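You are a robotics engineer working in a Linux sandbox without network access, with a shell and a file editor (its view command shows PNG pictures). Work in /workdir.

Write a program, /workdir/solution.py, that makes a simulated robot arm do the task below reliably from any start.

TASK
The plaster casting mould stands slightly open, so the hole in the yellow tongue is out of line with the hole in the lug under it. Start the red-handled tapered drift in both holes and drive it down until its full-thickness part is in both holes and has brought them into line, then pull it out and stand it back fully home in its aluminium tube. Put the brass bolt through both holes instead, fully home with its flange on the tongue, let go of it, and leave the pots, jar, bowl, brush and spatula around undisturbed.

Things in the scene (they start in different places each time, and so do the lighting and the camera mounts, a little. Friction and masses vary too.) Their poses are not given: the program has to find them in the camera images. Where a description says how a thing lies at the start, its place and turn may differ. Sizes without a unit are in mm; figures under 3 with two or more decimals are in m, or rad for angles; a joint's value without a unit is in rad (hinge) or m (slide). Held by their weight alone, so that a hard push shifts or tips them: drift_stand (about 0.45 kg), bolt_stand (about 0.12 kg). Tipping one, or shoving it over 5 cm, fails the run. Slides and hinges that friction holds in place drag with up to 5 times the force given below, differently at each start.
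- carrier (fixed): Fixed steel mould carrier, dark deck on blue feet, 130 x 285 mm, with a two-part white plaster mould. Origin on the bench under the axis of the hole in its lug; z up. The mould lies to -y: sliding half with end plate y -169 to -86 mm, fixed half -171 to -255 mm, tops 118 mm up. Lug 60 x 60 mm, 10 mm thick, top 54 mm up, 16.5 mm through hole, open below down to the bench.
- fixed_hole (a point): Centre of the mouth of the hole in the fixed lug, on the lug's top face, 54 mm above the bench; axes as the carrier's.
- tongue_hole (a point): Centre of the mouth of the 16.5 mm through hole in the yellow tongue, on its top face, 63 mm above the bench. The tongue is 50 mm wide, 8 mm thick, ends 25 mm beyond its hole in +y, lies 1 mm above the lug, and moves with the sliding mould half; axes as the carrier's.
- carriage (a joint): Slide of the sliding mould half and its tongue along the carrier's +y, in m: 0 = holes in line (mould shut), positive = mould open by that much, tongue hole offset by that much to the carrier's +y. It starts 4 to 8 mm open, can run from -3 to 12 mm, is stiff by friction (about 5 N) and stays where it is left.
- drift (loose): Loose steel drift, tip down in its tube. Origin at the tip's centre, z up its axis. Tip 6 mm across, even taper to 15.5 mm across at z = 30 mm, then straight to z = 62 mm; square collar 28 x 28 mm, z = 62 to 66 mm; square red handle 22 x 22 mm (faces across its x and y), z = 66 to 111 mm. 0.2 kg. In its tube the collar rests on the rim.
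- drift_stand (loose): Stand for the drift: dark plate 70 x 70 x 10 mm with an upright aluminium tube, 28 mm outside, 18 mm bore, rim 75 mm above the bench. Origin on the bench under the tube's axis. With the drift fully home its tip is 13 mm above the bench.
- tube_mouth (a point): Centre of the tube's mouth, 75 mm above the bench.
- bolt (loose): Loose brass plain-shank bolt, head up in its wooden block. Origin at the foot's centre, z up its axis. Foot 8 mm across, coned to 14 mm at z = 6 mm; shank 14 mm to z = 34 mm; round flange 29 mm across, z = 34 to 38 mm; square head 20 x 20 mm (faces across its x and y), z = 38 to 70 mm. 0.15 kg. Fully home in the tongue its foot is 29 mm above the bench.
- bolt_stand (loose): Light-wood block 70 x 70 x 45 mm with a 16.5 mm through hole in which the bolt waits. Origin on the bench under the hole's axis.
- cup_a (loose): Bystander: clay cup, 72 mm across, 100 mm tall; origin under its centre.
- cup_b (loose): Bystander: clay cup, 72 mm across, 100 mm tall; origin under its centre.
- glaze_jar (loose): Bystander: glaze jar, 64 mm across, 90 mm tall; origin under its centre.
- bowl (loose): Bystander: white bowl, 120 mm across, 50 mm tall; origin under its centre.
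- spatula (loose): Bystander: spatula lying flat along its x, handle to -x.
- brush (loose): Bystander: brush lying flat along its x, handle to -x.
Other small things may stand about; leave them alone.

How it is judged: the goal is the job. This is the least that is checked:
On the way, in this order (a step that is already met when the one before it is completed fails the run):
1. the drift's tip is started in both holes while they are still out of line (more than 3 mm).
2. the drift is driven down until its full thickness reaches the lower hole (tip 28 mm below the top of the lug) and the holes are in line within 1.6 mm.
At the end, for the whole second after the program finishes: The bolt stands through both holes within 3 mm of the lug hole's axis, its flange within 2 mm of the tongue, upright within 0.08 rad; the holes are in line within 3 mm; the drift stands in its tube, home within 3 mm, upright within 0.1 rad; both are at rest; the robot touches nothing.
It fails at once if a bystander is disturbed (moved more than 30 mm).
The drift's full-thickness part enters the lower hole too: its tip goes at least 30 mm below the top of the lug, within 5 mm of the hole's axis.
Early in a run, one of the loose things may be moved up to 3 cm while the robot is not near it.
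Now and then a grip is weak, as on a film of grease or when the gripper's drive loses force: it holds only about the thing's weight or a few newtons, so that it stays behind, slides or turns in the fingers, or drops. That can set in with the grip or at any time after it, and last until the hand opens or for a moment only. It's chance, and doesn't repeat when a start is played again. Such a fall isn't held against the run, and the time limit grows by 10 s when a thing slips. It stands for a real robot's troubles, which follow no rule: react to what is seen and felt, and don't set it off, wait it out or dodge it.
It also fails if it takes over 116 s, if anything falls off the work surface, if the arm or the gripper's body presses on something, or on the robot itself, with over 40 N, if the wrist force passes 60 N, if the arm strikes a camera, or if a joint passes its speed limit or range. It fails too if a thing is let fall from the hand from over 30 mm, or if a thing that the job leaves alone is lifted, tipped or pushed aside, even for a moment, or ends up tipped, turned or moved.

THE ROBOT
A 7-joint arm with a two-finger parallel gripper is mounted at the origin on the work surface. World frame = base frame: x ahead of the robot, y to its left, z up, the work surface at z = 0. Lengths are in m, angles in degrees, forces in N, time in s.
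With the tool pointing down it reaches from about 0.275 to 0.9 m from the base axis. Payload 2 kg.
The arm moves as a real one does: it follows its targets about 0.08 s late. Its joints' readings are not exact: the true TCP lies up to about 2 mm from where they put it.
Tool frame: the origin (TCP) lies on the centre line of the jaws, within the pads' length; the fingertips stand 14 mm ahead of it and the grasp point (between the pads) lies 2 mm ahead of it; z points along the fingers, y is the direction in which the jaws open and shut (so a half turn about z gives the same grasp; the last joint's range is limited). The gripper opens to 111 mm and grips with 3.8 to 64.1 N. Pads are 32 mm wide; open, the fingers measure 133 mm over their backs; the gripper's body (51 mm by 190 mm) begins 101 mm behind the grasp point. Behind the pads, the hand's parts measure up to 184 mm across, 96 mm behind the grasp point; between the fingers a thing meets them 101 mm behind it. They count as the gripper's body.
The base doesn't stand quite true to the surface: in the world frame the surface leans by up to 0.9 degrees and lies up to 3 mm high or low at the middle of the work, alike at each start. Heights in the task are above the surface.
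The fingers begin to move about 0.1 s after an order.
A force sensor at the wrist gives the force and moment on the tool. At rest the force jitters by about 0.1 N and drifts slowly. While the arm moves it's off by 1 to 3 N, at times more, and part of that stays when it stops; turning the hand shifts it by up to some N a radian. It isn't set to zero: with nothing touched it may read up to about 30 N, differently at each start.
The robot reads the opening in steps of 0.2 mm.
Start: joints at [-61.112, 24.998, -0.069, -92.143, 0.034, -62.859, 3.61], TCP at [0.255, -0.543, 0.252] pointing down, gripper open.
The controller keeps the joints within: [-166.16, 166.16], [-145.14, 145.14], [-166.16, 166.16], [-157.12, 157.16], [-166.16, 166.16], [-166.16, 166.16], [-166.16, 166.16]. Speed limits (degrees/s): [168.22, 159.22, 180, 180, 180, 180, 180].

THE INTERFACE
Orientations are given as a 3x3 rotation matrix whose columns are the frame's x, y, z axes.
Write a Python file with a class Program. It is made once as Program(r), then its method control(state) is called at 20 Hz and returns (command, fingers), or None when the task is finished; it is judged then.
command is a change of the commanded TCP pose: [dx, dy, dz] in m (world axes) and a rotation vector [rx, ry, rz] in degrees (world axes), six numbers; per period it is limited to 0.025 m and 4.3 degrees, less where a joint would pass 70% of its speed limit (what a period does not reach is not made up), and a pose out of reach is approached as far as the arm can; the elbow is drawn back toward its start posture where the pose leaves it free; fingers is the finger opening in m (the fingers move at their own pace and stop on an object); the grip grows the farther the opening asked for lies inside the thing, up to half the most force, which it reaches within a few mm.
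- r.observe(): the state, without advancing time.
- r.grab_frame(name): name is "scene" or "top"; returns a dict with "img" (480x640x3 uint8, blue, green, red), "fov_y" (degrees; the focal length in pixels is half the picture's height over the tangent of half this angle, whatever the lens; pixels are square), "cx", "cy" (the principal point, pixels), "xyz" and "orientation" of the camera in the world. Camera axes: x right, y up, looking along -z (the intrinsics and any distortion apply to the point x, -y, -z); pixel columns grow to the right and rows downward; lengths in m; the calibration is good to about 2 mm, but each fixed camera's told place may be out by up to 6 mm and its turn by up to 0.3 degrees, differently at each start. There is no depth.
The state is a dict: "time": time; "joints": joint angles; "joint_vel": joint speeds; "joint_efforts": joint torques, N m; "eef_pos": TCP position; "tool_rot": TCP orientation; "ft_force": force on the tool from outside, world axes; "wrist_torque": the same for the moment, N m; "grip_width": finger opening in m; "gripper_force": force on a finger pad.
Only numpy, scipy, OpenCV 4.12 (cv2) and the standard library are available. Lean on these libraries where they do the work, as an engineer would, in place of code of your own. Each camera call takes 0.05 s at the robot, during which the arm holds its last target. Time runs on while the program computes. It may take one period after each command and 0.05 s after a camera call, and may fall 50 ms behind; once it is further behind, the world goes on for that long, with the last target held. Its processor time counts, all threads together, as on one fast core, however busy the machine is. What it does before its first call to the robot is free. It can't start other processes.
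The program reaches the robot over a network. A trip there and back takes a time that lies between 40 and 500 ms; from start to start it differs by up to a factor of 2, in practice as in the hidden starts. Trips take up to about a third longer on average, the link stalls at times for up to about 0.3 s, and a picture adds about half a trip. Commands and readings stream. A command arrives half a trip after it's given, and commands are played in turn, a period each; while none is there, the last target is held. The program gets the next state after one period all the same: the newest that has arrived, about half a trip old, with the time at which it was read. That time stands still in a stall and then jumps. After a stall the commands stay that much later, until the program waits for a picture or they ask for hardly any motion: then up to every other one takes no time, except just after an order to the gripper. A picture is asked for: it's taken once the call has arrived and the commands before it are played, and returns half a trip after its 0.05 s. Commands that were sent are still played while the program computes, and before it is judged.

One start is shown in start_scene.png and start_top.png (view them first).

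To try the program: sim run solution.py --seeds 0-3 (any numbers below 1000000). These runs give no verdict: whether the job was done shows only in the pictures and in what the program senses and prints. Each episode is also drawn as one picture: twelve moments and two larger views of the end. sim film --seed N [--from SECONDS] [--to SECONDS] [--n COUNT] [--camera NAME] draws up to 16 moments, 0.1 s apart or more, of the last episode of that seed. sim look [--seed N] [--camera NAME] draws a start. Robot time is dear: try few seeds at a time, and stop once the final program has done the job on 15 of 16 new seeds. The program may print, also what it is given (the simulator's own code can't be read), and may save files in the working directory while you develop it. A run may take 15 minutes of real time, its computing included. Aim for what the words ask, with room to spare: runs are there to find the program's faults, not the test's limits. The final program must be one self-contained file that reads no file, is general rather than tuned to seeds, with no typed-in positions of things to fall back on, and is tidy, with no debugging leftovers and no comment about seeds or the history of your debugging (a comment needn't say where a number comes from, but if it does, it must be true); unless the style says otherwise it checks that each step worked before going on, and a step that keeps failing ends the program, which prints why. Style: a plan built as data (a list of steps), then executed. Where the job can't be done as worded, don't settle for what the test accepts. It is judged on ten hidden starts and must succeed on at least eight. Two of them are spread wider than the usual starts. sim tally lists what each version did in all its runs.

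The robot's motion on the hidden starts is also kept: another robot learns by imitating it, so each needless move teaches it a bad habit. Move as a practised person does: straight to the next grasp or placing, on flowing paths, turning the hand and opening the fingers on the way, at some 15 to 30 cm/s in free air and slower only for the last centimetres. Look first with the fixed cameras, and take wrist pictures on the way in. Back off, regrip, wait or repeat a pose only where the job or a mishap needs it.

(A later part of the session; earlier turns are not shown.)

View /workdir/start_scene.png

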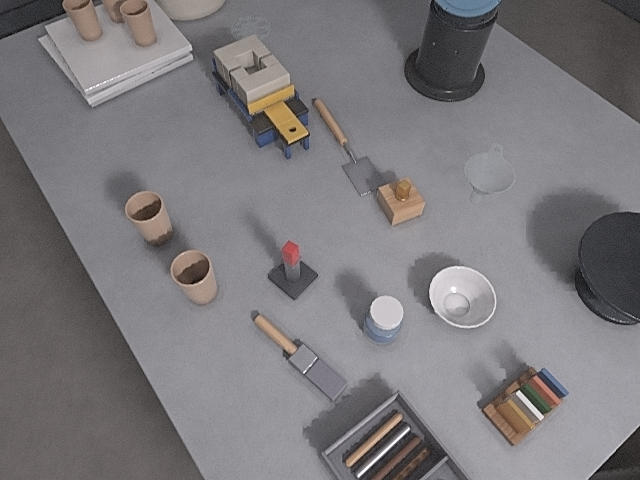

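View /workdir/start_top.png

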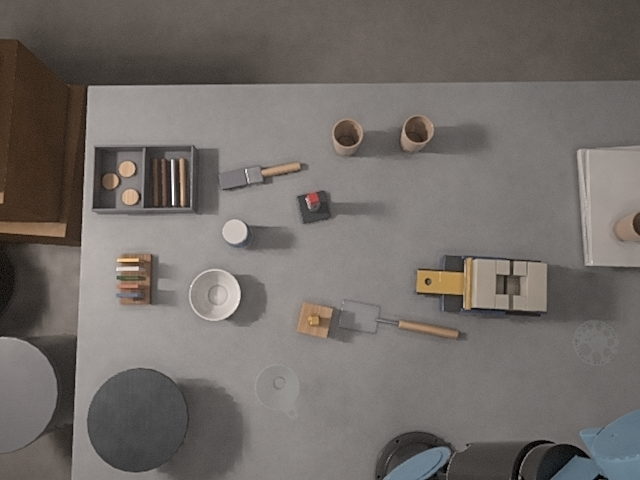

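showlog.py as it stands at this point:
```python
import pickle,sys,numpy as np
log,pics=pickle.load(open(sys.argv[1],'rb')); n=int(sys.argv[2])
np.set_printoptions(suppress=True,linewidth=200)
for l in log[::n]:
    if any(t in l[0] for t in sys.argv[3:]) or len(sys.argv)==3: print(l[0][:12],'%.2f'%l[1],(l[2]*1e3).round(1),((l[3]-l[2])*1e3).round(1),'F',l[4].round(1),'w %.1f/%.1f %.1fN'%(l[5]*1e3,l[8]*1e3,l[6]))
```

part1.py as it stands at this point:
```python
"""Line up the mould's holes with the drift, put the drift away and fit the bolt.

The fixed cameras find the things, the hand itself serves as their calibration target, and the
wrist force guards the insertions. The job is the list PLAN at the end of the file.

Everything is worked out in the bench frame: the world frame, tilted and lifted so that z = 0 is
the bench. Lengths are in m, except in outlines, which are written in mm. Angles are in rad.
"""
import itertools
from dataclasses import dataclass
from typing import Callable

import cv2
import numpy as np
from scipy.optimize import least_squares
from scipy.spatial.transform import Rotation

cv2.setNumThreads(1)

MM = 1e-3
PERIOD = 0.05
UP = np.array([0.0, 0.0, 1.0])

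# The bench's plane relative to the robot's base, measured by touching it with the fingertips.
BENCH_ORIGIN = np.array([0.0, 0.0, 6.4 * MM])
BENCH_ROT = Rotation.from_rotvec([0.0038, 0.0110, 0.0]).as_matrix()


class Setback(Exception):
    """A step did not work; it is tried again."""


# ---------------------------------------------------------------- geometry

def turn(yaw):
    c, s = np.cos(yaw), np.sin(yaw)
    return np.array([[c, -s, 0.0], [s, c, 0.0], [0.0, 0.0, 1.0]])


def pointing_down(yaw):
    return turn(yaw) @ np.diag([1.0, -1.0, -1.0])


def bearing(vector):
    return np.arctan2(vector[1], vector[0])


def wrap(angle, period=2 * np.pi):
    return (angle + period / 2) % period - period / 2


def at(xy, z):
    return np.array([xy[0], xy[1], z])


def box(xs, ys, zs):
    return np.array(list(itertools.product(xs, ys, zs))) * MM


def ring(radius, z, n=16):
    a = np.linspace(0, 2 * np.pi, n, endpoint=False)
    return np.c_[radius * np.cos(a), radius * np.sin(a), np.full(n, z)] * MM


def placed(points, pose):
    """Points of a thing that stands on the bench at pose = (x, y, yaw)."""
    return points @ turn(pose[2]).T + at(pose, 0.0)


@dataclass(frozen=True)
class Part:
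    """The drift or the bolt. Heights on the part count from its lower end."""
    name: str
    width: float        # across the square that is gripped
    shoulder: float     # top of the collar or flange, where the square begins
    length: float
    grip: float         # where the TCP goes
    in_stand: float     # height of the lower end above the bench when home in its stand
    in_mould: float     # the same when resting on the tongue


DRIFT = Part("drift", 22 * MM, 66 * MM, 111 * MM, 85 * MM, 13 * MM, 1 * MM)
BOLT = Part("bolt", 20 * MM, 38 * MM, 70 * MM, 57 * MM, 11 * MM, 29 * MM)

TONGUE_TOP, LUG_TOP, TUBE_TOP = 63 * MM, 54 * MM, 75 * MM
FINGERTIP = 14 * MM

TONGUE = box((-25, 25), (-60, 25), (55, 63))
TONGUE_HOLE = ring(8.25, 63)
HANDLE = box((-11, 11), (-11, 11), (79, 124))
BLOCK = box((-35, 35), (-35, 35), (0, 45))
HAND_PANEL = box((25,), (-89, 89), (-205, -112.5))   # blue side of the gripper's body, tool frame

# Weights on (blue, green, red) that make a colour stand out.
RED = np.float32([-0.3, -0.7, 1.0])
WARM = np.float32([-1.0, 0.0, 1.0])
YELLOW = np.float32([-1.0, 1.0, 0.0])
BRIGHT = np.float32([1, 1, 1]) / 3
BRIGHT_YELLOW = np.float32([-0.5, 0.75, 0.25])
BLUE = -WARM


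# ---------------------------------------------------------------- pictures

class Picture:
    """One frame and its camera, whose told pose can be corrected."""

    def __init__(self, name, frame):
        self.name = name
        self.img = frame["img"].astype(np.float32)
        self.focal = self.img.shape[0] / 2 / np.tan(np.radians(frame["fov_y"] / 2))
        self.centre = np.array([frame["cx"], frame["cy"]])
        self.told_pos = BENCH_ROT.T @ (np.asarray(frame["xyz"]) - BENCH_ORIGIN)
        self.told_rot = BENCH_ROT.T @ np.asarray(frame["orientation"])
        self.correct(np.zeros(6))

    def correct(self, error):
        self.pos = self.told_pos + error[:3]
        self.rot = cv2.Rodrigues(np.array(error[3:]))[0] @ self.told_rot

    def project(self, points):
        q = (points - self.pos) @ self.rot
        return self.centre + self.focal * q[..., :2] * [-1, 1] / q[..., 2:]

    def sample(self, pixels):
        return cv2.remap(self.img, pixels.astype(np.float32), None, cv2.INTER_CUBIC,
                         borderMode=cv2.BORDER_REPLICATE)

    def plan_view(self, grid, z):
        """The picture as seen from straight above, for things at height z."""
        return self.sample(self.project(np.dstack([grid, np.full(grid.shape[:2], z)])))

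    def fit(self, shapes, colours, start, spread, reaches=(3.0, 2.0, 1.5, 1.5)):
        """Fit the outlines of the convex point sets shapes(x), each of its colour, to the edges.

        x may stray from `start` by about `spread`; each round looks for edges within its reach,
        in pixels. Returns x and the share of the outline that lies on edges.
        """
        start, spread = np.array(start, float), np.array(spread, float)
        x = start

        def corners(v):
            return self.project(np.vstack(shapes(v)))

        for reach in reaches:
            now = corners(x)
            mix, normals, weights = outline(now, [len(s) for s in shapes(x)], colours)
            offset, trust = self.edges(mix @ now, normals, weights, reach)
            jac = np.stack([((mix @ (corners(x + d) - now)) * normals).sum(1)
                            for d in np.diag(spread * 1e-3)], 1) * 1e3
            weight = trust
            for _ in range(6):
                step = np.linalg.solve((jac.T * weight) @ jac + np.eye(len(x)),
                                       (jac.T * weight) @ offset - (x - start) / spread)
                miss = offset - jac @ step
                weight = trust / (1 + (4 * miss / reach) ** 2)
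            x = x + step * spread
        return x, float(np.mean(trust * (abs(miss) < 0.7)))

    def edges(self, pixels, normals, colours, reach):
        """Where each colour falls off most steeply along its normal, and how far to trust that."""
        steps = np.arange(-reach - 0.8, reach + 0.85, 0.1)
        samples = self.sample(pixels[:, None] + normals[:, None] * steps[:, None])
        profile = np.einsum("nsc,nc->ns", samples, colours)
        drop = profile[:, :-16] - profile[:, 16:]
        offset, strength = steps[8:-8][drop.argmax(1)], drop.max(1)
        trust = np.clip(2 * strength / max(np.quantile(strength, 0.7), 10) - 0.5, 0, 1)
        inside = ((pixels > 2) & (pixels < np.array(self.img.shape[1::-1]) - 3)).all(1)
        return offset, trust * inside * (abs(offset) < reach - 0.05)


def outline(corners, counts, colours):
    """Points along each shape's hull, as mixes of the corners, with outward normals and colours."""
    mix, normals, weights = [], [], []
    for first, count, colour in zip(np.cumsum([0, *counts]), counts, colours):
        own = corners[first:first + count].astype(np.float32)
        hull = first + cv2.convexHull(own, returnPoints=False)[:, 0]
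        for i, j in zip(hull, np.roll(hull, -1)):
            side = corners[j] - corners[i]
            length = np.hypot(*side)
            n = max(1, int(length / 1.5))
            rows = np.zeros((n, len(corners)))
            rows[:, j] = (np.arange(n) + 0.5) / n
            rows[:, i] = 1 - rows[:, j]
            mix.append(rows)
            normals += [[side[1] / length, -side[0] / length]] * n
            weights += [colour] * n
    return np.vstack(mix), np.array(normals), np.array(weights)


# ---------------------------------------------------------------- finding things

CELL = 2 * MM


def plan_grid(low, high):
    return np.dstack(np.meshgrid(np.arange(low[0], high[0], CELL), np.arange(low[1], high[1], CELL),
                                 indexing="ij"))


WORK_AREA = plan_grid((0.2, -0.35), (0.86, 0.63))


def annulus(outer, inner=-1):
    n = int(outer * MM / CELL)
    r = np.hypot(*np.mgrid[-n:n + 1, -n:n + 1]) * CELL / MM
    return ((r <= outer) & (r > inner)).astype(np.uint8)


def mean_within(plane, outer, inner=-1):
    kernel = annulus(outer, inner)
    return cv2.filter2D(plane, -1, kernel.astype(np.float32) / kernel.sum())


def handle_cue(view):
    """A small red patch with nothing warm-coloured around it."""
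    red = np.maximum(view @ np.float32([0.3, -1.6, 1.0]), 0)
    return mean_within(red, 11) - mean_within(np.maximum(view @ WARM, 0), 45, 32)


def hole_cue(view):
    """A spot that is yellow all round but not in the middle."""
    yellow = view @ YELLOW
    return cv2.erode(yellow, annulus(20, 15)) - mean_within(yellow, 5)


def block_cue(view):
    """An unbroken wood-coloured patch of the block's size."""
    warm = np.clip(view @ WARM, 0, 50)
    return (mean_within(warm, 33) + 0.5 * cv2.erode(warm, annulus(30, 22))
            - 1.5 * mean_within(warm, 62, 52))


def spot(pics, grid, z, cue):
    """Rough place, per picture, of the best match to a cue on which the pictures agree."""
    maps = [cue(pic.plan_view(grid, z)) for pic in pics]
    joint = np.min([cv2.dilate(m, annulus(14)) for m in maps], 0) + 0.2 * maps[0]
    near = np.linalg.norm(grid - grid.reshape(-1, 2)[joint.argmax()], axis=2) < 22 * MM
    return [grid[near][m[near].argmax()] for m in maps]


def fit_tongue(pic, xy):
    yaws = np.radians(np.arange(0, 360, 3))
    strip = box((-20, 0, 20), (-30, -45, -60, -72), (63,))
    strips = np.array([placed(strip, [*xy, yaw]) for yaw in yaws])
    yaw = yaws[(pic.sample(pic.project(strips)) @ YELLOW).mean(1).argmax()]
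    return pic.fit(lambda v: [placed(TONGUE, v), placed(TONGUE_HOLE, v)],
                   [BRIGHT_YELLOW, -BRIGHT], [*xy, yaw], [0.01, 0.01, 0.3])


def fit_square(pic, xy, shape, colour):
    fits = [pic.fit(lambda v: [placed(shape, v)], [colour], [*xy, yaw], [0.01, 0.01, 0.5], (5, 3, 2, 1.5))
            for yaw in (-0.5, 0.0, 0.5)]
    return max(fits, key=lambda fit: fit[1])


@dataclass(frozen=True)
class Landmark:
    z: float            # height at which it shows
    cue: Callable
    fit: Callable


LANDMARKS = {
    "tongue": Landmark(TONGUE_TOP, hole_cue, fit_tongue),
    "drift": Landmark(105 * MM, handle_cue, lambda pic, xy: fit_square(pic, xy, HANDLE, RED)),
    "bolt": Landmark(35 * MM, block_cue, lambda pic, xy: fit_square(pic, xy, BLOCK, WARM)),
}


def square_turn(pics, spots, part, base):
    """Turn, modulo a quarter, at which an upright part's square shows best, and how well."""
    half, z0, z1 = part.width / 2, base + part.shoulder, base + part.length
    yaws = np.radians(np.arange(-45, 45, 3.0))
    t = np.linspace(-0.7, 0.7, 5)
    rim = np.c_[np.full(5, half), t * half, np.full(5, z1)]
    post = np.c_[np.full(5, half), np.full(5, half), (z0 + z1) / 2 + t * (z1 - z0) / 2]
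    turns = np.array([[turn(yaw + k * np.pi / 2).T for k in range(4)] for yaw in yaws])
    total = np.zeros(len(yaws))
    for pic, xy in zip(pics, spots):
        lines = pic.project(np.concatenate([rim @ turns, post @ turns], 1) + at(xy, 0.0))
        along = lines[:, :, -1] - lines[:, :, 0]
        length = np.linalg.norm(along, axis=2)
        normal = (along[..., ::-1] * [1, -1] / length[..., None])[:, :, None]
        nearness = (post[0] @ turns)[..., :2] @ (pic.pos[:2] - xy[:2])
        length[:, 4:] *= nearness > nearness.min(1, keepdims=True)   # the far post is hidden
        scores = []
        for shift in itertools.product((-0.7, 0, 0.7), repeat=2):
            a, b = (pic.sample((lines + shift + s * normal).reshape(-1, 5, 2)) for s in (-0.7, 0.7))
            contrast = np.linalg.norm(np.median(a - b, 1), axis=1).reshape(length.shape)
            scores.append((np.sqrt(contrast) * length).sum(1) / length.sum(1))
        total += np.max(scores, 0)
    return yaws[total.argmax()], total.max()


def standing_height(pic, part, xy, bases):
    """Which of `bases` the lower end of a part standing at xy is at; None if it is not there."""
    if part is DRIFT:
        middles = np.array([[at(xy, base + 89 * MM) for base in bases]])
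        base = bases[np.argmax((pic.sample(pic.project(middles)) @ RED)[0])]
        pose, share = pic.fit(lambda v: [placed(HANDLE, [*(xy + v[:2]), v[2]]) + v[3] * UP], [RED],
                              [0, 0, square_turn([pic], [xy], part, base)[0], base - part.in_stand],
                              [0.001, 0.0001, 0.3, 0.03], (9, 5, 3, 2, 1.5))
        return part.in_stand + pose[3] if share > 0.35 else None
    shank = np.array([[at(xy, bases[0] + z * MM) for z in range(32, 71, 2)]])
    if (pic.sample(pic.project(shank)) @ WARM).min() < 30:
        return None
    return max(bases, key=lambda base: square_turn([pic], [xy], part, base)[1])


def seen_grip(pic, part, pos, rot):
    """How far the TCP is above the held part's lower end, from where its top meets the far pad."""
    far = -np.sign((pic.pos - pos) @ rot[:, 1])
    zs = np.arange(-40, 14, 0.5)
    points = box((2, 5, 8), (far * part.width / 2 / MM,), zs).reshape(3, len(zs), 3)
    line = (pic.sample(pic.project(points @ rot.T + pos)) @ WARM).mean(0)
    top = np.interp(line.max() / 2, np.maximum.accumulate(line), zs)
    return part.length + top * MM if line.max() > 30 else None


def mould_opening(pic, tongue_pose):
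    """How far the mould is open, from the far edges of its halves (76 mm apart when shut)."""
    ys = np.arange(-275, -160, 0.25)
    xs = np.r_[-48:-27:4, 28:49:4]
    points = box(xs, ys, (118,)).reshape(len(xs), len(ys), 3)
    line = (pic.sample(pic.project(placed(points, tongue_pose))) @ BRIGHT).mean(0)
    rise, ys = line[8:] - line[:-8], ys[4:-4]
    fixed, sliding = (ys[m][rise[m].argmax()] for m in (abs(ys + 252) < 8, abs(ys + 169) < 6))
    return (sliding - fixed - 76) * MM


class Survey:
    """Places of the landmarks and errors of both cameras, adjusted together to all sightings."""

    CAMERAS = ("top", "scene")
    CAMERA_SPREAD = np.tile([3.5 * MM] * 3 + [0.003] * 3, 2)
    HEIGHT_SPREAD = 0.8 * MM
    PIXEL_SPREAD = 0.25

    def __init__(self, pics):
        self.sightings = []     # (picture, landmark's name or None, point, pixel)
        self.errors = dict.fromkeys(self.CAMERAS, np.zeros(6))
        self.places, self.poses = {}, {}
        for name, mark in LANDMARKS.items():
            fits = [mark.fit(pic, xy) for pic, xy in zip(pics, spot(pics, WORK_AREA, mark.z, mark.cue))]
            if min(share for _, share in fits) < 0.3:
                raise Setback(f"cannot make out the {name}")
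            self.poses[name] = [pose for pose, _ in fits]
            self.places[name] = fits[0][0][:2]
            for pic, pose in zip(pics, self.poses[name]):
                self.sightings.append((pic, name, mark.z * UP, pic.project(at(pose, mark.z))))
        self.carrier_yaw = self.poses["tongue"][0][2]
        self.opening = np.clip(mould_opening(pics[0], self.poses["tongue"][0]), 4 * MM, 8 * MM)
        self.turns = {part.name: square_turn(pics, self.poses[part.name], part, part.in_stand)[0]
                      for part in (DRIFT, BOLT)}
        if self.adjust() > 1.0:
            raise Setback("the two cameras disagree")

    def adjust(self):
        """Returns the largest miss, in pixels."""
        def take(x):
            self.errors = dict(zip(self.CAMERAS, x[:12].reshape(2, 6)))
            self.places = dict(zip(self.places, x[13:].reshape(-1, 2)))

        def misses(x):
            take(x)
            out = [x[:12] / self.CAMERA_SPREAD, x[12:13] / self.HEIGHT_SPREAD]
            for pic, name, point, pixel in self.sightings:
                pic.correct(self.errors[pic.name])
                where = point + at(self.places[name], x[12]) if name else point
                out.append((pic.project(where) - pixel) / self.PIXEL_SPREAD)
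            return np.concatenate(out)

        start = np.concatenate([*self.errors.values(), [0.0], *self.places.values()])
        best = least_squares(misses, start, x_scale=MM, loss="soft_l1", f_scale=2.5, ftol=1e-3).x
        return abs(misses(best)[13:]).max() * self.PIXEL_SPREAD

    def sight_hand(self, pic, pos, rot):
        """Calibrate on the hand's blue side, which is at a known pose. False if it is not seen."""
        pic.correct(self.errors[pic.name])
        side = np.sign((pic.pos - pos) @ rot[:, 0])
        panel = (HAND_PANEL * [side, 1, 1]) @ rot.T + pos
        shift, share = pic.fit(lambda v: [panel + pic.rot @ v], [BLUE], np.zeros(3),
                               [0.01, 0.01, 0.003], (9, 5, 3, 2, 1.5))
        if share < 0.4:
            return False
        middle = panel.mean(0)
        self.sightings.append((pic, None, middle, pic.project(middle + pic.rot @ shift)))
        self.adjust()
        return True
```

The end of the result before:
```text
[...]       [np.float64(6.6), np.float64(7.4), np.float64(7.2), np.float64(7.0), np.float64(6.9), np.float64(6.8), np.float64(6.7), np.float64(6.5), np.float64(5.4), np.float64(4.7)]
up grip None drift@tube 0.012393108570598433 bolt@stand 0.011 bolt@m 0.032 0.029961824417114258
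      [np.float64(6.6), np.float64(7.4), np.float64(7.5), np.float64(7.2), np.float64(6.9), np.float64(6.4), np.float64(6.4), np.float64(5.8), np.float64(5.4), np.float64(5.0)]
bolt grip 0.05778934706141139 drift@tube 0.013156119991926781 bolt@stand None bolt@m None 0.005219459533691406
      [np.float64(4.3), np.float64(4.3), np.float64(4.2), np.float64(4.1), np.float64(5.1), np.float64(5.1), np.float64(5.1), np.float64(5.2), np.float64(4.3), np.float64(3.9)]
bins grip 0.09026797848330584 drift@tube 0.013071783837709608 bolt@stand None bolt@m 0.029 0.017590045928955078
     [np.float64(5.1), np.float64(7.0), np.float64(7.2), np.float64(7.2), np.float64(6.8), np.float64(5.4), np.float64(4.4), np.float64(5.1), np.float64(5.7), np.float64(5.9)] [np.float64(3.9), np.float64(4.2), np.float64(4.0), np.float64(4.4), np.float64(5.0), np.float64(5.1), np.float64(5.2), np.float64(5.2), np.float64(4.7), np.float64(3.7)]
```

```bash
cd /workdir; python3 - <<'E'
s=open('part1.py').read()
s=s.replace('''def mould_opening(''','''def tip_offset(pic, tip):
    """Sideways offset, as the camera sees it, of the drift's grey taper over the yellow tongue."""
    across = pic.rot[:, 0] * [1, 1, 0]
    shift, share = pic.fit(lambda v: [TAPER + tip + v[0] * across + v[1] * UP], [-YELLOW],
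                           [0, 0], [0.005, 0.005], (4, 3, 2, 1.5))
    return shift[0] * across[:2] if share > 0.35 else np.zeros(2)


def mould_opening(''')
s=s.replace("BLOCK = box","TAPER = np.vstack([ring(3, 0, 8), ring(7.75, 30, 8)])\nBLOCK = box")
open('part1.py','w').write(s)
E
cat > part3.py <<'E'


# ---------------------------------------------------------------- the job

class Job:
    """What is known about the scene, and the actions that the plan's steps are made of."""

    def __init__(self, robot, state):
        self.robot = robot
        self.arm = Arm(state)
        self.survey = None
        self.camera = None      # the scene camera's place
        self.stands = {}        # part -> xy of its stand, once the part has been taken from it
        self.lug = None         # xy of the TCP over the lug's hole, once the drift has found it
        self.held = None
        self.grip = None        # height of the TCP above the held part's lower end

    # Looking

    def picture(self, name):
        pic = Picture(name, self.robot.grab_frame(name))
        self.arm.sense(self.robot.observe())
        if self.survey:
            pic.correct(self.survey.errors[name])
        return pic

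    def look(self):
        """Take a picture of the hand at its work, and calibrate the camera on it."""
        yield from self.arm.wait(0.2)
        pic = self.picture("scene")
        self.survey.sight_hand(pic, self.arm.tcp, self.arm.tool_rot)
        self.arm.tare()
        return pic

    def survey_bench(self):
        pics = [self.picture(name) for name in Survey.CAMERAS]
        self.survey, self.camera = Survey(pics), pics[1].pos
        yield from ()

    def view(self, xy):
        """Bearing of the scene camera from a place."""
        return bearing(self.camera[:2] - xy)

    def mould_axis(self):
        return turn(self.survey.carrier_yaw)[:2, 1]

    def lug_place(self):
        if self.lug is None:
            return self.survey.places["tongue"] - self.survey.opening * self.mould_axis()
        return self.lug

    # Moving

    def route(self, goal, height, rot):
        """Legs up to `height`, across, clear of the robot's base, and straight down to `goal`."""
        here = self.arm.pos
        start, end = at(here, max(here[2], height)), at(goal, max(goal[2], height))
        legs = [(start, BRISK), (end, FAST, rot), (goal, BRISK)]
        line = np.linspace(start, end, 21)
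        k = np.hypot(line[:, 0], line[:, 1]).argmin()
        radius = np.hypot(*line[k, :2])
        if 0 < k < 20 and radius < 0.33:
            yaw = self.arm.yaw + wrap(bearing(rot[:, 0]) - self.arm.yaw) * k / 20
            legs.insert(1, (at(line[k] * 0.33 / radius, line[k, 2]), FAST, pointing_down(yaw)))
        return legs

    def clearance(self, goal):
        """Height at which the way to `goal` is free: higher if it leads over the standing drift."""
        line = np.linspace(self.arm.pos[:2], goal[:2], 30)
        over_drift = np.linalg.norm(line - self.survey.places["drift"], axis=1).min() < 70 * MM
        return CARRY + 30 * MM if over_drift and self.held is not DRIFT else CARRY

    def dropped(self):
        return self.arm.opening < self.held.width - SQUEEZE / 2

    def check_held(self):
        if self.dropped():
            part, self.held = self.held, None
            raise Setback(f"the {part.name} slipped out of the fingers")

    def carry(self, xy, z):
        """Bring the held part's lower end to (xy, z) and see how it sits in the fingers."""
        arm, view = self.arm, self.view(xy)
        slant = wrap(arm.yaw - view)
        rot = pointing_down(view + np.copysign(np.clip(abs(slant), 0.55, 0.75), slant))
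        far = np.linalg.norm(arm.pos[:2] - xy) > 20 * MM
        height = self.clearance(xy) if far else z
        yield from arm.move(*self.route(at(xy, z + self.grip), height + self.grip, rot), until=self.dropped)
        self.check_held()
        pic = yield from self.look()
        self.check_held()
        grip = seen_grip(pic, self.held, arm.tcp, arm.tool_rot)
        self.note(grip=grip)
        if grip is not None and abs(grip - self.grip) > 6 * MM:
            print(f"the {self.held.name} has slid {(grip - self.grip) / MM:.0f} mm in the fingers")
            self.grip = grip
        return pic

    def note(self, **kw):
        pass

    def back_off(self, reason, z):
        """Take the load off at once, lift the part's lower end to z and give up this try."""
        yield from self.arm.move((at(self.arm.pos, z + self.grip), NEAR), ease=0.15)
        raise Setback(reason)

    def seat(self, xy, z, legs):
        """After `legs`, feel for the seat that stops the part's lower end at z, and let go there."""
        arm = self.arm
        seated = z + self.grip
        touched = yield from arm.move(*legs, (at(xy, seated - 10 * MM), FEEL), ease=0.3,
                                      until=lambda: arm.force[2] > 6 + np.hypot(*arm.force[:2]) / 2)
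        self.check_held()
        self.note(touched=touched, seat=(arm.tcp[2] - seated))
        if touched and arm.tcp[2] > seated + 8 * MM:
            yield from self.back_off(f"the {self.held.name} is stuck short of home", 85 * MM)
        yield from arm.move((arm.tcp, NEAR), ease=0.1)
        arm.width, self.held = OPEN, None
        yield from arm.wait(0.3)

    # Actions

    def pick(self, part):
        arm, mark = self.arm, LANDMARKS[part.name]
        xy, square = self.survey.places[part.name], self.survey.turns[part.name]
        view = self.view(xy)
        rot = pointing_down(view + wrap(square - view, np.pi / 2))
        above = part.in_stand + part.length + FINGERTIP + 12 * MM
        lookout = at(xy - 20 * MM * turn(view)[:2, 0], max(above + 15 * MM, 150 * MM))
        arm.width = OPEN
        yield from arm.move(*self.route(lookout, self.clearance(xy) + FINGERTIP, rot))
        pic = yield from self.look()

        xy = self.survey.places[part.name]
        pose, share = mark.fit(pic, spot([pic], plan_grid(xy - 0.06, xy + 0.06), mark.z, mark.cue)[0])
        self.note(relook=pose[:2] - xy, share=share)
        if share > 0.3 and np.linalg.norm(pose[:2] - xy) > 2.5 * MM:
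            xy = pose[:2]
        self.stands[part] = xy

        goal = at(xy, part.in_stand + part.grip)
        yield from arm.move((at(xy, above), BRISK), (goal + 15 * MM * UP, BRISK), (goal, NEAR), ease=0.35)
        arm.width = part.width - SQUEEZE
        yield from arm.wait(0.45)
        self.held, self.grip = part, part.grip

    def align(self):
        arm, axis = self.arm, self.mould_axis()
        pic = yield from self.carry(self.survey.places["tongue"] - 2 * MM * axis, TONGUE_TOP + 10 * MM)
        offset = tip_offset(pic, arm.tcp - self.grip * UP)
        tongue, lug = self.survey.places["tongue"] - offset, self.lug_place() - offset
        between = lug + 2.6 * MM * axis
        self.note(offset=offset, lug=lug, opening=self.survey.opening)

        def tip(xy, z):
            return at(xy, z + self.grip)

        def blocked():
            starting = arm.tcp[2] - self.grip > LUG_TOP - 3 * MM
            return arm.force[2] > (5 + 0.7 * np.hypot(*arm.force[:2]) if starting else 42)

        if (yield from arm.move((tip(tongue - 2 * MM * axis, TONGUE_TOP + 2 * MM), NEAR / 2),
                                (tip(between, LUG_TOP + 1 * MM), FEEL), (tip(between, LUG_TOP - 4 * MM), FEEL),
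                                (tip(lug, LUG_TOP - 30 * MM), DRIVE), (tip(lug, LUG_TOP - 40 * MM), DRIVE),
                                ease=0.3, until=blocked)):
            yield from self.back_off("the drift will not go in", TONGUE_TOP + 10 * MM)
        deep = yield from arm.wait(1.5, until=lambda: arm.tcp[2] - self.grip < LUG_TOP - 36 * MM)
        self.check_held()
        if not deep:
            yield from self.back_off("the drift stopped short", TONGUE_TOP + 10 * MM)
        self.lug = arm.tcp[:2]
        self.note(found=self.lug - lug, force=arm.force * MM, axis=axis * MM)
        yield from arm.move((at(self.lug, arm.pos[2]), NEAR), ease=0.1)

    def stow(self):
        xy = self.stands[DRIFT]
        yield from self.carry(xy, TUBE_TOP + 12 * MM)
        yield from self.seat(xy, DRIFT.in_stand, [(at(xy, DRIFT.in_stand + 4 * MM + self.grip), NEAR)])

    def fit_bolt(self):
        xy = self.lug
        yield from self.carry(xy, TONGUE_TOP + 10 * MM)
        legs = [(at(xy, z + self.grip), speed) for z, speed in (
            (TONGUE_TOP + 2 * MM, NEAR / 2), (TONGUE_TOP - 4 * MM, FEEL), (LUG_TOP - 6 * MM, DRIVE),
            (BOLT.in_mould + 4 * MM, NEAR / 2))]
        yield from self.seat(xy, BOLT.in_mould, legs)

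    def inspect(self):
        arm = self.arm
        yield from arm.move((at(arm.pos, 175 * MM), BRISK))
        pic = yield from self.look()
        self.note(drift=standing_height(pic, DRIFT, self.stands[DRIFT], np.arange(13, 40, 3) * MM),
                  bolt=standing_height(pic, BOLT, self.lug, np.arange(29, 50, 3) * MM))


PLAN = [
    ("survey", Job.survey_bench, ()),
    ("pick drift", Job.pick, (DRIFT,)),
    ("align", Job.align, ()),
    ("stow", Job.stow, ()),
    ("pick bolt", Job.pick, (BOLT,)),
    ("fit bolt", Job.fit_bolt, ()),
    ("inspect", Job.inspect, ()),
]


class Program:
    def __init__(self, r):
        self.job = Job(r, r.observe())
        self.commands = self.execute()

    def control(self, state):
        self.job.arm.sense(state)
        return next(self.commands, None)

    def execute(self):
        for name, action, args in PLAN:
            self.step = name
            try:
                yield from action(self.job, *args)
            except Setback as setback:
                print(name, setback, self.job.arm.time)
                yield from self.job.arm.wait(1.5)
                self.job.picture("scene"); self.job.picture("top")
                return
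E
cat > hook.py <<'E'


import pickle, glob
_LOG, _PICS = [], []
def _note(self, **kw):
    print('  %.1f' % self.arm.time, _P[0].step, {k: (v if v is None or isinstance(v, (bool, str)) or k == 'share' else np.round(np.array(v, float) / MM, 1).tolist()) for k, v in kw.items()})
Job.note = _note
_P = []
_ctl = Program.control
def _control(self, state):
    if not _P:
        _P.append(self); r = self.job.robot
        class R:
            observe = staticmethod(r.observe)
            @staticmethod
            def grab_frame(n):
                f = r.grab_frame(n); a = self.job.arm; a.sense(r.observe()); _PICS.append((self.step, n, f, a.tcp, a.tool_rot)); return f
        self.job.robot = R
    c = _ctl(self, state); a = self.job.arm
    _LOG.append((self.step, a.time, a.tcp, a.pos, a.force, a.opening, a.pad_force, state['joints'], a.width))
    if c is None:
        fn = 'data/run%03d.pkl' % len(glob.glob('data/run*')); pickle.dump((_LOG, _PICS), open(fn, 'wb'))
        held = [l[6] for l in _LOG if l[8] < l[5] - .003 and l[5] < .0225]
        print(fn, 'min pad N', round(min(held, default=0), 1), 'weak ticks', sum(h < 25 for h in held))
    return c
Program.control = _control
E
cat part1.py part2.py part3.py hook.py > dev.py; sim run dev.py --seeds 1-4
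```

```text
seed 1: ran (5.03 s, 0.23 s of it while the program computed)
  peaks (forces smoothed over 0.04 s; joint_speed as a share of its limit): {'wrist_N': 0.03, 'joint_speed': 0.0}
  printed:
    survey the two cameras disagree 0.8333
    data/run000.pkl min pad N 0 weak ticks 0
seed 2: ran (34.21 s, 0.29 s of it while the program computed)
  peaks (forces smoothed over 0.04 s; joint_speed as a share of its limit): {'wrist_N': 32.99, 'joint_speed': 0.34}
  printed:
      5.0 pick drift {'relook': [0.7, 0.7], 'share': 0.6274711489677429}
      8.7 align {'grip': 88.3}
      8.7 align {'offset': [-0.7, 0.5], 'lug': [476.2, 140.8], 'opening': 7.2}
      14.8 align {'found': [0.8, 1.3], 'force': [0.9, 7.2, 2.5], 'axis': [0.4, 0.9]}
      17.2 stow {'grip': 86.4}
      19.5 stow {'touched': True, 'seat': 1.5}
      22.5 pick bolt {'relook': [0.3, -0.2], 'share': 0.7731361389160156}
      26.4 fit bolt {'grip': 57.6}
      30.6 fit bolt {'touched': True, 'seat': 0.1}
      32.7 inspect {'drift': 13.7, 'bolt': 35.0}
    data/run001.pkl min pad N 32.0 weak ticks 0
seed 3: ran (37.02 s, 0.24 s of it while the program computed)
  peaks (forces smoothed over 0.04 s; joint_speed as a share of its limit): {'wrist_N': 41.58, 'joint_speed': 0.23}
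  printed:
      5.3 pick drift {'relook': [-0.6, -0.2], 'share': 0.7816929817199707}
      9.3 align {'grip': 87.3}
      9.3 align {'offset': [-0.7, 0.5], 'lug': [433.7, 36.1], 'opening': 4.5}
      15.6 align {'found': [1.3, 1.4], 'force': [2.5, 6.1, 4.8], 'axis': [-0.1, 1.0]}
      18.3 stow {'grip': 88.9}
      20.8 stow {'touched': True, 'seat': 0.9}
      23.3 pick bolt {'relook': [0.3, 0.1], 'share': 0.8747139573097229}
      27.9 fit bolt {'grip': 59.5}
      33.3 fit bolt {'touched': True, 'seat': -5.4}
      35.5 inspect {'drift': 14.7, 'bolt': 32.0}
    data/run003.pkl min pad N 13.2 weak ticks 82
seed 4: ran (38.89 s, 0.22 s of it while the program computed)
  peaks (forces smoothed over 0.04 s; joint_speed as a share of its limit): {'wrist_N': 27.68, 'joint_speed': 0.4}
  printed:
      5.7 pick drift {'relook': [0.0, 0.1], 'share': 0.8249919414520264}
      10.7 align {'grip': 89.5}
      10.7 align {'offset': [-0.5, 0.4], 'lug': [623.0, -62.7], 'opening': 6.0}
      16.8 align {'found': [-0.2, -0.5], 'force': [-0.7, -1.8, 6.2], 'axis': [0.4, 0.9]}
      20.3 stow {'grip': 89.9}
      22.8 stow {'touched': True, 'seat': 0.9}
      25.3 pick bolt {'relook': [-0.4, -0.3], 'share': 0.9353203177452087}
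      29.9 fit bolt {'grip': None}
      35.2 fit bolt {'touched': True, 'seat': -5.2}
      37.3 inspect {'drift': 10.1, 'bolt': 29.0}
    data/run002.pkl min pad N 18.6 weak ticks 151
seed 1 drawn, picture: /workdir/pics/film_19_1.png
seed 2 drawn, picture: /workdir/pics/film_19_2.png
seed 3 drawn, picture: /workdir/pics/film_19_3.png
seed 4 drawn, picture: /workdir/pics/film_19_4.png
4 run
```

```bash
cd /workdir; python3 showlog.py data/run003.pkl 5 bolt align| cut -c1-130; python3 showlog.py data/run002.pkl 6 bolt | tail -45| cut -c1-130
cat > t5.py <<'E'
exec(open('part1.py').read())
import pickle
log,pics=pickle.load(open('data/run000.pkl','rb'))
P=[Picture(n,f) for t,n,f,_,_ in pics]
for pp in (P[:2],P[:1:-1]):
  for n,m in LANDMARKS.items(): print(n,[(xy,m.fit(p,xy)) for p,xy in zip(pp,spot(pp,WORK_AREA,m.z,m.cue))])
E
python3 t5.py
```

View /workdir/pics/film_19_4.png

```text
align 6.63 [532.4 164.2  99.3] [ 1.   0.7 -1.2] F [ 0.3  0.7 -0. ] w 50.1/16.0 0.0N
align 6.85 [532.6 164.5  97.9] [ 0.7  0.4 19.6] F [-0.4 -0.2  0.2] w 47.9/16.0 0.0N
align 7.10 [533.3 164.7  99.2] [ 0.   0.1 63.8] F [-0.3 -0.2 -1.7] w 21.9/16.0 32.0N
align 7.32 [533.6 164.8  99.1] [-12.4 -15.   97.9] F [-0.  -0.6 -2.3] w 21.9/16.0 32.0N
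align 7.64 [532.7 164.8 133.1] [-54.2 -68.   66.9] F [-0.3 -0.3 -1.9] w 21.9/16.0 32.0N
align 7.86 [533.3 164.7 174.9] [ -93.9 -116.5   19. ] F [-0.4 -0.8 -1.3] w 21.9/16.0 32.0N
align 8.12 [511.5 139.3 200.2] [-78.8 -99.3 -36.1] F [ 0.8 -0.  -0.5] w 21.9/16.0 32.0N
align 8.38 [462.1  77.5 200.9] [-29.3 -37.5 -42.9] F [-1.  -1.1  0.1] w 21.9/16.0 32.0N
align 9.39 [432.6  40.  158.6] [ 0.2 -0.1 -1.1] F [ 0.1  0.  -0.1] w 21.9/16.0 32.0N
align 9.62 [432.6  40.  158.6] [ 0.8 -1.2 -7.4] F [ 0.  -0.   0.1] w 21.9/16.0 32.0N
align 9.88 [432.7  40.  158.7] [ 0.8 -1.4 -9.8] F [-0.  -0.1  0.1] w 21.9/16.0 32.0N
align 10.13 [434.3  39.2 155.8] [-0.8 -0.6 -8.2] F [0.1 0.2 0.6] w 21.9/16.0 32.0N
align 10.37 [433.5  38.4 149.5] [ 0.1  0.2 -3.1] F [-0.3  0.2 -0.4] w 21.9/16.0 32.0N
align 10.65 [433.6  38.6 148.8] [-0.   0.  -3.6] F [-0.1  0.2 -0.2] w 21.9/16.0 32.0N
align 10.78 [433.4  38.5 147.9] [ 0.1  0.1 -4. ] F [ 0.1  0.2 -0.1] w 21.9/16.0 32.0N
align 11.12 [433.3  38.5 146.2] [ 0.2  0.1 -3.6] F [0.5 0.2 0. ] w 21.9/16.0 32.0N
align 11.42 [433.3  38.5 144.7] [ 0.2  0.1 -3.3] F [ 0.3 -0.   0.1] w 21.9/16.0 32.0N
align 11.66 [433.3  38.5 143.5] [ 0.2  0.1 -3.4] F [0.2 0.1 0.1] w 21.9/16.0 32.0N
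align 11.81 [433.4  38.6 142.9] [ 0.2  0.1 -4. ] F [-0.1  0.2 -0.2] w 21.9/16.0 32.0N
align 12.12 [433.6  38.6 141.5] [-0.1  0.1 -3.9] F [0.2 0.2 0.1] w 21.9/16.0 32.0N
align 12.39 [433.8  38.7 140.2] [-0.3  0.  -3.9] F [0.3 0.3 0.2] w 21.9/16.0 32.0N
align 12.63 [434.   38.7 139.1] [-0.4 -0.  -4.1] F [0.4 0.2 0. ] w 21.9/16.0 32.0N
align 12.93 [433.6  38.6 137.5] [-0.  -0.3 -5.8] F [ 0.3  0.2 -0.2] w 21.9/16.0 32.0N
align 13.17 [433.5  38.6 136.2] [ 0.1 -0.6 -8.3] F [0.1 0.2 0.1] w 21.9/16.0 32.0N
align 13.38 [433.7  38.6 134.7] [ -0.   -1.  -10.4] F [0.6 0.2 0.4] w 21.9/16.0 32.0N
align 13.62 [434.1  38.6 131.1] [ -0.4  -1.4 -10.6] F [1.3 2.2 0.8] w 21.9/16.0 32.0N
align 13.88 [434.3  38.8 127.5] [ -0.6  -1.9 -10.7] F [1.3 5.8 2.6] w 21.9/16.0 32.1N
align 14.09 [434.5  39.1 124.3] [ -0.8  -2.6 -11.2] F [0.9 8.4 3.5] w 21.9/16.0 32.1N
align 14.38 [434.8  39.2 120.3] [ -1.1  -3.  -11. ] F [1.1 9.4 6.7] w 21.9/16.0 32.1N
align 14.62 [434.9  38.7 116.7] [ -1.1  -2.6 -11.1] F [1.5 8.2 4.7] w 21.9/16.0 32.1N
align 14.90 [435.   38.1 112.5] [ -1.2  -2.  -10.8] F [1.3 6.9 5.1] w 21.9/16.0 32.1N
align 15.16 [435.   37.6 108.7] [-1.3 -1.5 -9.6] F [2.2 5.8 5. ] w 21.9/16.0 32.1N
align 15.38 [435.   37.5 105.5] [-1.3 -1.4 -6.5] F [2.6 6.  4.6] w 21.9/16.0 32.1N
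align 15.64 [435.1  37.5 102.3] [-0.7 -0.7 -3.3] F [2.5 6.1 4.8] w 21.9/16.0 32.0N
pick bolt 21.27 [533.4 164.9  98.7] [-0.   0.  11.5] F [-7.9  1.2 35.8] w 21.9/50.0 32.0N
pick bolt 21.47 [533.4 164.9  98.9] [ 4.7  0.9 48.7] F [-0.6 -0.   2.3] w 22.2/50.0 0.0N
pick bolt 21.85 [532.6 164.5  99.6] [58.3 11.3 58.6] F [ 0.3 -0.   1.8] w 50.1/50.0 0.0N
pick bolt 22.10 [532.5 164.9 127.4] [89.4 16.7 23.4] F [-0.5 -0.1  1.7] w 50.1/50.0 0.0N
pick bolt 22.36 [558.9 170.9 163.8] [ 63.3  10.7 -13.8] F [-3.3  1.5  3.6] w 50.1/50.0 0.0N
pick bolt 23.40 [621.7 181.8 151.1] [  2.9   3.8 -11.5] F [ 0.1 -0.2 -0.1] w 50.1/50.0 0.0N
pick bolt 23.65 [621.8 181.9 150.5] [ 10.   15.6 -51.2] F [ 0.   0.1 -0.1] w 50.1/50.0 0.0N
pick bolt 23.89 [622.8 181.9 149.6] [  9.4  16.3 -77.1] F [-0.   0.4  0.9] w 50.1/50.0 0.0N
pick bolt 24.14 [629.4 192.7 119.5] [  2.7   5.5 -51.5] F [-0.1  0.8 -0.9] w 50.1/14.0 0.0N
pick bolt 24.46 [631.5 198.4  77.4] [ 0.7 -0.3 -9.4] F [-0.6 -0.3 -0. ] w 50.1/14.0 0.0N
fit bolt 24.64 [632.  197.6  68.9] [0.1 0.5 0.1] F [-0.2 -0.4 -0.2] w 50.1/14.0 0.0N
fit bolt 24.88 [632.2 197.8  68.7] [-0.1  0.4 26.3] F [-0.3  0.  -0. ] w 29.8/14.0 0.0N
fit bolt 25.19 [631.9 197.9  68.7] [ 0.3  0.2 70.7] F [-0.3  0.1 -1.5] w 19.8/14.0 32.0N
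fit bolt 25.43 [630.6 197.6  75.8] [  0.3  -0.5 107.4] F [-0.3  0.3 -2.3] w 19.8/14.0 32.0N
fit bolt 25.70 [632.6 198.4 123.9] [-35.5 -28.7  77.9] F [-0.3 -0.9 -1.3] w 19.8/14.0 32.0N
fit bolt 25.88 [632.9 198.2 149.2] [-93.5 -75.7  52.8] F [-0.3 -0.2 -1.6] w 19.8/14.0 32.0N
fit bolt 26.14 [629.  196.3 189.1] [-147.6 -121.    12.9] F [ 1.   1.2 -0.8] w 19.8/14.0 32.0N
fit bolt 26.42 [581.3 157.7 202.7] [-142.5 -117.2  -12.6] F [ 1.5  0.2 -2.5] w 19.8/14.0 32.0N
fit bolt 26.70 [515.1 103.7 203.3] [-80.1 -66.2 -54.3] F [ 0.1  0.4 -0.8] w 19.8/14.0 32.0N
fit bolt 26.86 [478.5  73.8 203.2] [-43.4 -36.3 -73. ] F [-0.3 -0.6 -1.2] w 19.8/14.0 32.0N
fit bolt 27.12 [437.2  38.9 190.7] [ -2.1  -1.4 -60.7] F [-1.4 -0.9 -0.5] w 19.8/14.0 32.0N
fit bolt 28.09 [435.3  37.3 131.1] [-0.2  0.2 -5.1] F [-0.2  0.   0. ] w 19.8/14.0 32.0N
fit bolt 28.38 [435.2  37.3 130.8] [-0.2  0.2 -9.4] F [-0.1 -0.   0.1] w 19.8/14.0 32.0N
fit bolt 28.48 [435.3  37.3 130.5] [ -0.2   0.2 -10.4] F [-0.1  0.2  0.2] w 19.8/14.0 32.0N
fit bolt 28.82 [434.7  37.9 122.4] [ 0.4 -0.4 -3.5] F [-0.2  0.7 -0.4] w 19.8/14.0 32.0N
fit bolt 29.12 [435.2  37.6 121. ] [-0.1 -0.1 -3.4] F [-0.   0.2  0.2] w 19.8/14.0 32.0N
fit bolt 29.38 [435.1  37.5 119.7] [ 0.   0.  -3.3] F [-0.1  0.2  0.4] w 20.0/14.0 13.5N
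fit bolt 29.60 [435.   37.4 118.5] [ 0.   0.1 -5. ] F [0.1 0.3 0.1] w 20.0/14.0 13.2N
fit bolt 29.86 [435.   37.4 117.2] [ 0.   0.1 -7.4] F [0.1 0.3 0.3] w 20.0/14.0 13.2N
fit bolt 30.12 [435.   37.3 115.4] [ 0.1  0.2 -9.4] F [0.  0.4 0.8] w 20.0/14.0 13.2N
fit bolt 30.37 [435.   37.4 111.6] [  0.1   0.1 -12.5] F [0.  0.1 0.1] w 20.0/14.0 13.2N
fit bolt 30.62 [435.1  37.4 108.8] [ -0.    0.1 -17.6] F [-0.   0.   0.4] w 20.0/14.0 13.2N
fit bolt 30.87 [435.1  37.4 104.5] [ -0.    0.1 -15.6] F [0.1 0.5 0.5] w 20.0/14.0 13.2N
fit bolt 31.07 [435.   37.4  97.7] [  0.1   0.1 -10.1] F [0.6 0.1 0.4] w 20.0/14.0 13.2N
fit bolt 31.30 [434.8  37.3  90.8] [ 0.3  0.2 -4.4] F [0.  0.4 0.1] w 20.0/14.0 13.2N
fit bolt 31.57 [435.1  37.4  89.2] [-0.   0.1 -4.1] F [-0.4  0.4  1. ] w 20.0/14.0 13.2N
fit bolt 31.86 [435.2  37.4  87.8] [-0.1  0.1 -3.9] F [-0.4 -0.2  2.5] w 20.0/14.0 13.2N
fit bolt 32.02 [435.4  37.4  86.9] [-0.3  0.  -4.3] F [0.1 0.1 2.7] w 20.0/14.0 13.2N
fit bolt 32.35 [435.2  37.4  85.2] [-0.1  0.1 -3.8] F [ 0.1 -0.6  2.7] w 20.0/14.0 13.2N
fit bolt 32.62 [435.1  37.4  83.8] [ 0.   0.1 -3.7] F [ 0.3 -0.9  2.8] w 20.0/14.0 13.2N
fit bolt 32.83 [435.   37.4  82.8] [ 0.   0.1 -3.9] F [ 0.1 -0.5  3.1] w 20.0/14.0 13.2N
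fit bolt 33.12 [434.9  37.3  81.3] [ 0.2  0.1 -3.7] F [-0.1  0.6  3.3] w 20.0/14.0 13.2N
fit bolt 33.38 [435.   37.4  80.5] [-0.1 -0.   0.1] F [-1.7  1.2 18. ] w 20.0/50.0 14.7N
fit bolt 33.62 [435.7  37.6  80.3] [-0.7 -0.2  0.4] F [-2.7  3.  33.7] w 20.0/50.0 17.6N
pick bolt 23.35 [549.5 384.   98.8] [-0.7 -0.2 11.4] F [-1.9 -0.2 14.3] w 21.9/50.0 32.1N
pick bolt 23.67 [548.8 383.7  98.6] [ 0.8 -9.7 54.2] F [-0.2 -0.   1.9] w 49.4/50.0 0.0N
pick bolt 23.98 [547.4 382.7 112.3] [  7.8 -79.9  46.7] F [-0.3 -0.3  0.6] w 50.1/50.0 0.0N
pick bolt 24.30 [550.9 370.4 159. ] [   8.5 -120.1   -7. ] F [0.5 1.8 2.9] w 50.1/50.0 0.0N
pick bolt 24.57 [556.  298.8 161.9] [  3.5 -49.9 -11.9] F [0.2 1.9 0.7] w 50.1/50.0 0.0N
pick bolt 25.53 [559.1 249.5 150.5] [  5.6   5.8 -18. ] F [ 0.1 -0.2 -0.1] w 50.1/50.0 0.0N
pick bolt 25.83 [559.8 248.8 150.2] [ 12.3  15.8 -64.7] F [ 0.2 -0.   0.2] w 50.1/50.0 0.0N
pick bolt 26.18 [569.9 262.3 110.8] [  2.2   2.3 -42.7] F [0.7 0.6 0.7] w 50.1/50.0 0.0N
pick bolt 26.48 [573.1 264.7  80.8] [ -0.9  -0.1 -12.8] F [-0.6  0.2  0.2] w 50.1/14.0 0.0N
fit bolt 26.76 [571.8 264.1  67.9] [0.3 0.4 1. ] F [0.1 0.3 0.2] w 50.1/14.0 0.0N
fit bolt 27.07 [571.8 264.3  68.4] [ 0.3  0.3 34.2] F [-0.1  0.5 -1.1] w 20.2/14.0 32.0N
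fit bolt 27.38 [571.6 264.3  70.7] [ 0.8 -1.3 83.1] F [ 0.3  0.5 -2.4] w 19.8/14.0 18.6N
fit bolt 27.66 [572.4 264.6 111.2] [  9.  -59.7  60.8] F [-1.  -0.4 -0.7] w 19.8/14.0 18.6N
fit bolt 27.94 [572.8 263.4 159.8] [  22.4 -147.8   12.2] F [ 0.1  1.5 -0.3] w 19.8/14.0 18.6N
fit bolt 28.27 [584.2 187.9 173.9] [  24.8 -161.7   -1.9] F [ 0.4 -0.9 -1. ] w 19.8/14.0 18.6N
fit bolt 28.57 [598.2  97.1 173.7] [  23.  -149.4   -7.8] F [-0.3  0.4 -1.4] w 19.8/14.0 18.6N
fit bolt 28.88 [612.1   5.1 174.6] [ 10.7 -68.3 -41.9] F [ 0.8  0.9 -1.1] w 19.8/14.0 18.6N
fit bolt 29.13 [621.4 -57.9 167.2] [  1.4  -5.2 -37.2] F [ 0.2 -1.1 -0.6] w 19.8/14.0 18.6N
fit bolt 30.13 [622.5 -63.2 130.5] [ 0.3  0.  -4.5] F [-0.3  0.4 -0. ] w 19.8/14.0 18.6N
fit bolt 30.43 [622.9 -63.3 130.6] [-0.1  0.1 -9.5] F [ 0.2  0.5 -0.4] w 19.8/14.0 18.6N
fit bolt 30.70 [623.7 -63.3 125.9] [-0.9  0.1 -6.3] F [-0.1  0.7  0. ] w 19.8/14.0 18.6N
fit bolt 30.98 [622.9 -63.2 121.2] [-0.1 -0.  -3.1] F [-0.1  0.5 -0.1] w 19.8/14.0 18.6N
fit bolt 31.33 [622.8 -63.3 119.6] [ 0.   0.1 -3. ] F [0.1 0.2 0.3] w 19.8/14.0 18.6N
fit bolt 31.63 [622.8 -63.2 118.1] [ 0.   0.1 -4.7] F [-0.1  0.2  0.2] w 19.8/14.0 18.6N
fit bolt 31.93 [622.8 -63.2 116.5] [ 0.   0.  -7.5] F [-0.1  0.   0.1] w 19.8/14.0 18.6N
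fit bolt 32.23 [622.6 -63.3 112.7] [ 0.2  0.1 -8.8] F [-0.1  0.2  0.1] w 19.8/14.0 18.6N
fit bolt 32.48 [622.7 -63.4 109.4] [  0.1   0.2 -15.2] F [-0.   0.5 -0.3] w 19.8/14.0 18.6N
fit bolt 32.83 [622.9 -63.4 103. ] [ -0.1   0.2 -13.8] F [-0.   0.4  0.4] w 19.8/14.0 18.6N
fit bolt 33.12 [622.6 -63.4  92.9] [ 0.2  0.2 -5.3] F [ 0.1  0.6 -0.2] w 19.8/14.0 18.6N
fit bolt 33.40 [622.7 -63.4  89.3] [ 0.1  0.2 -3.2] F [ 0.1  0.4 -0.1] w 19.8/14.0 18.6N
fit bolt 33.71 [622.8 -63.4  88. ] [ 0.   0.2 -3.4] F [0.2 0.2 0.3] w 19.8/14.0 18.6N
fit bolt 33.84 [622.8 -63.4  87.2] [ 0.   0.2 -4.1] F [0.4 0.5 0.1] w 19.8/14.0 18.6N
fit bolt 34.22 [623.  -63.1  85.7] [-0.2 -0.1 -4.1] F [-0.2  0.6  3.5] w 19.8/14.0 18.6N
fit bolt 34.63 [623.  -63.1  83.7] [-0.2 -0.1 -3.5] F [0.3 0.1 3.6] w 19.8/14.0 18.6N
fit bolt 34.90 [622.8 -63.2  82.3] [-0.   0.  -3.7] F [-0.1  0.4  3.1] w 19.8/14.0 18.6N
fit bolt 35.23 [622.6 -63.3  80.8] [ 0.1  0.1 -1.7] F [-0.8  1.4  9.4] w 20.0/14.0 19.8N
fit bolt 35.44 [622.7 -63.3  80.6] [-0.1 -0.   0.1] F [-2.5  2.  16.4] w 20.0/50.0 19.5N
tongue [(array([0.596, 0.144]), (array([0.5962339 , 0.14443664, 0.4528147 ]), 0.7931352257728577)), (array([0.606, 0.14 ]), (array([0.60454743, 0.13681775, 0.44954071]), 0.7442166209220886))]
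drift [(array([0.582, 0.358]), (array([0.58638012, 0.35826988, 0.29165473]), 0.5178521871566772)), (array([0.586, 0.346]), (array([ 0.58719771,  0.3488067 , -0.09431072]), 0.5812555551528931))]
bolt [(array([0.364, 0.376]), (array([ 0.36352135,  0.37617656, -0.18164481]), 0.8945318460464478)), (array([0.376, 0.368]), (array([ 0.37136952,  0.36719894, -0.18415158]), 0.8101269602775574))]
tongue [(array([0.596, 0.144]), (array([0.59626659, 0.14447858, 0.45304036]), 0.7762398719787598)), (array([0.606, 0.14 ]), (array([0.60460096, 0.13696169, 0.44676438]), 0.7436429858207703))]
drift [(array([0.582, 0.358]), (array([0.57822296, 0.35675279, 0.19055428]), 0.5994917750358582)), (array([0.586, 0.346]), (array([ 0.58711519,  0.34855836, -0.05351955]), 0.5779672861099243))]
bolt [(array([0.364, 0.376]), (array([ 0.36357766,  0.37625239, -0.19656335]), 0.893858790397644)), (array([0.376, 0.368]), (array([ 0.37149292,  0.36706823, -0.16892263]), 0.7772930860519409))]
```

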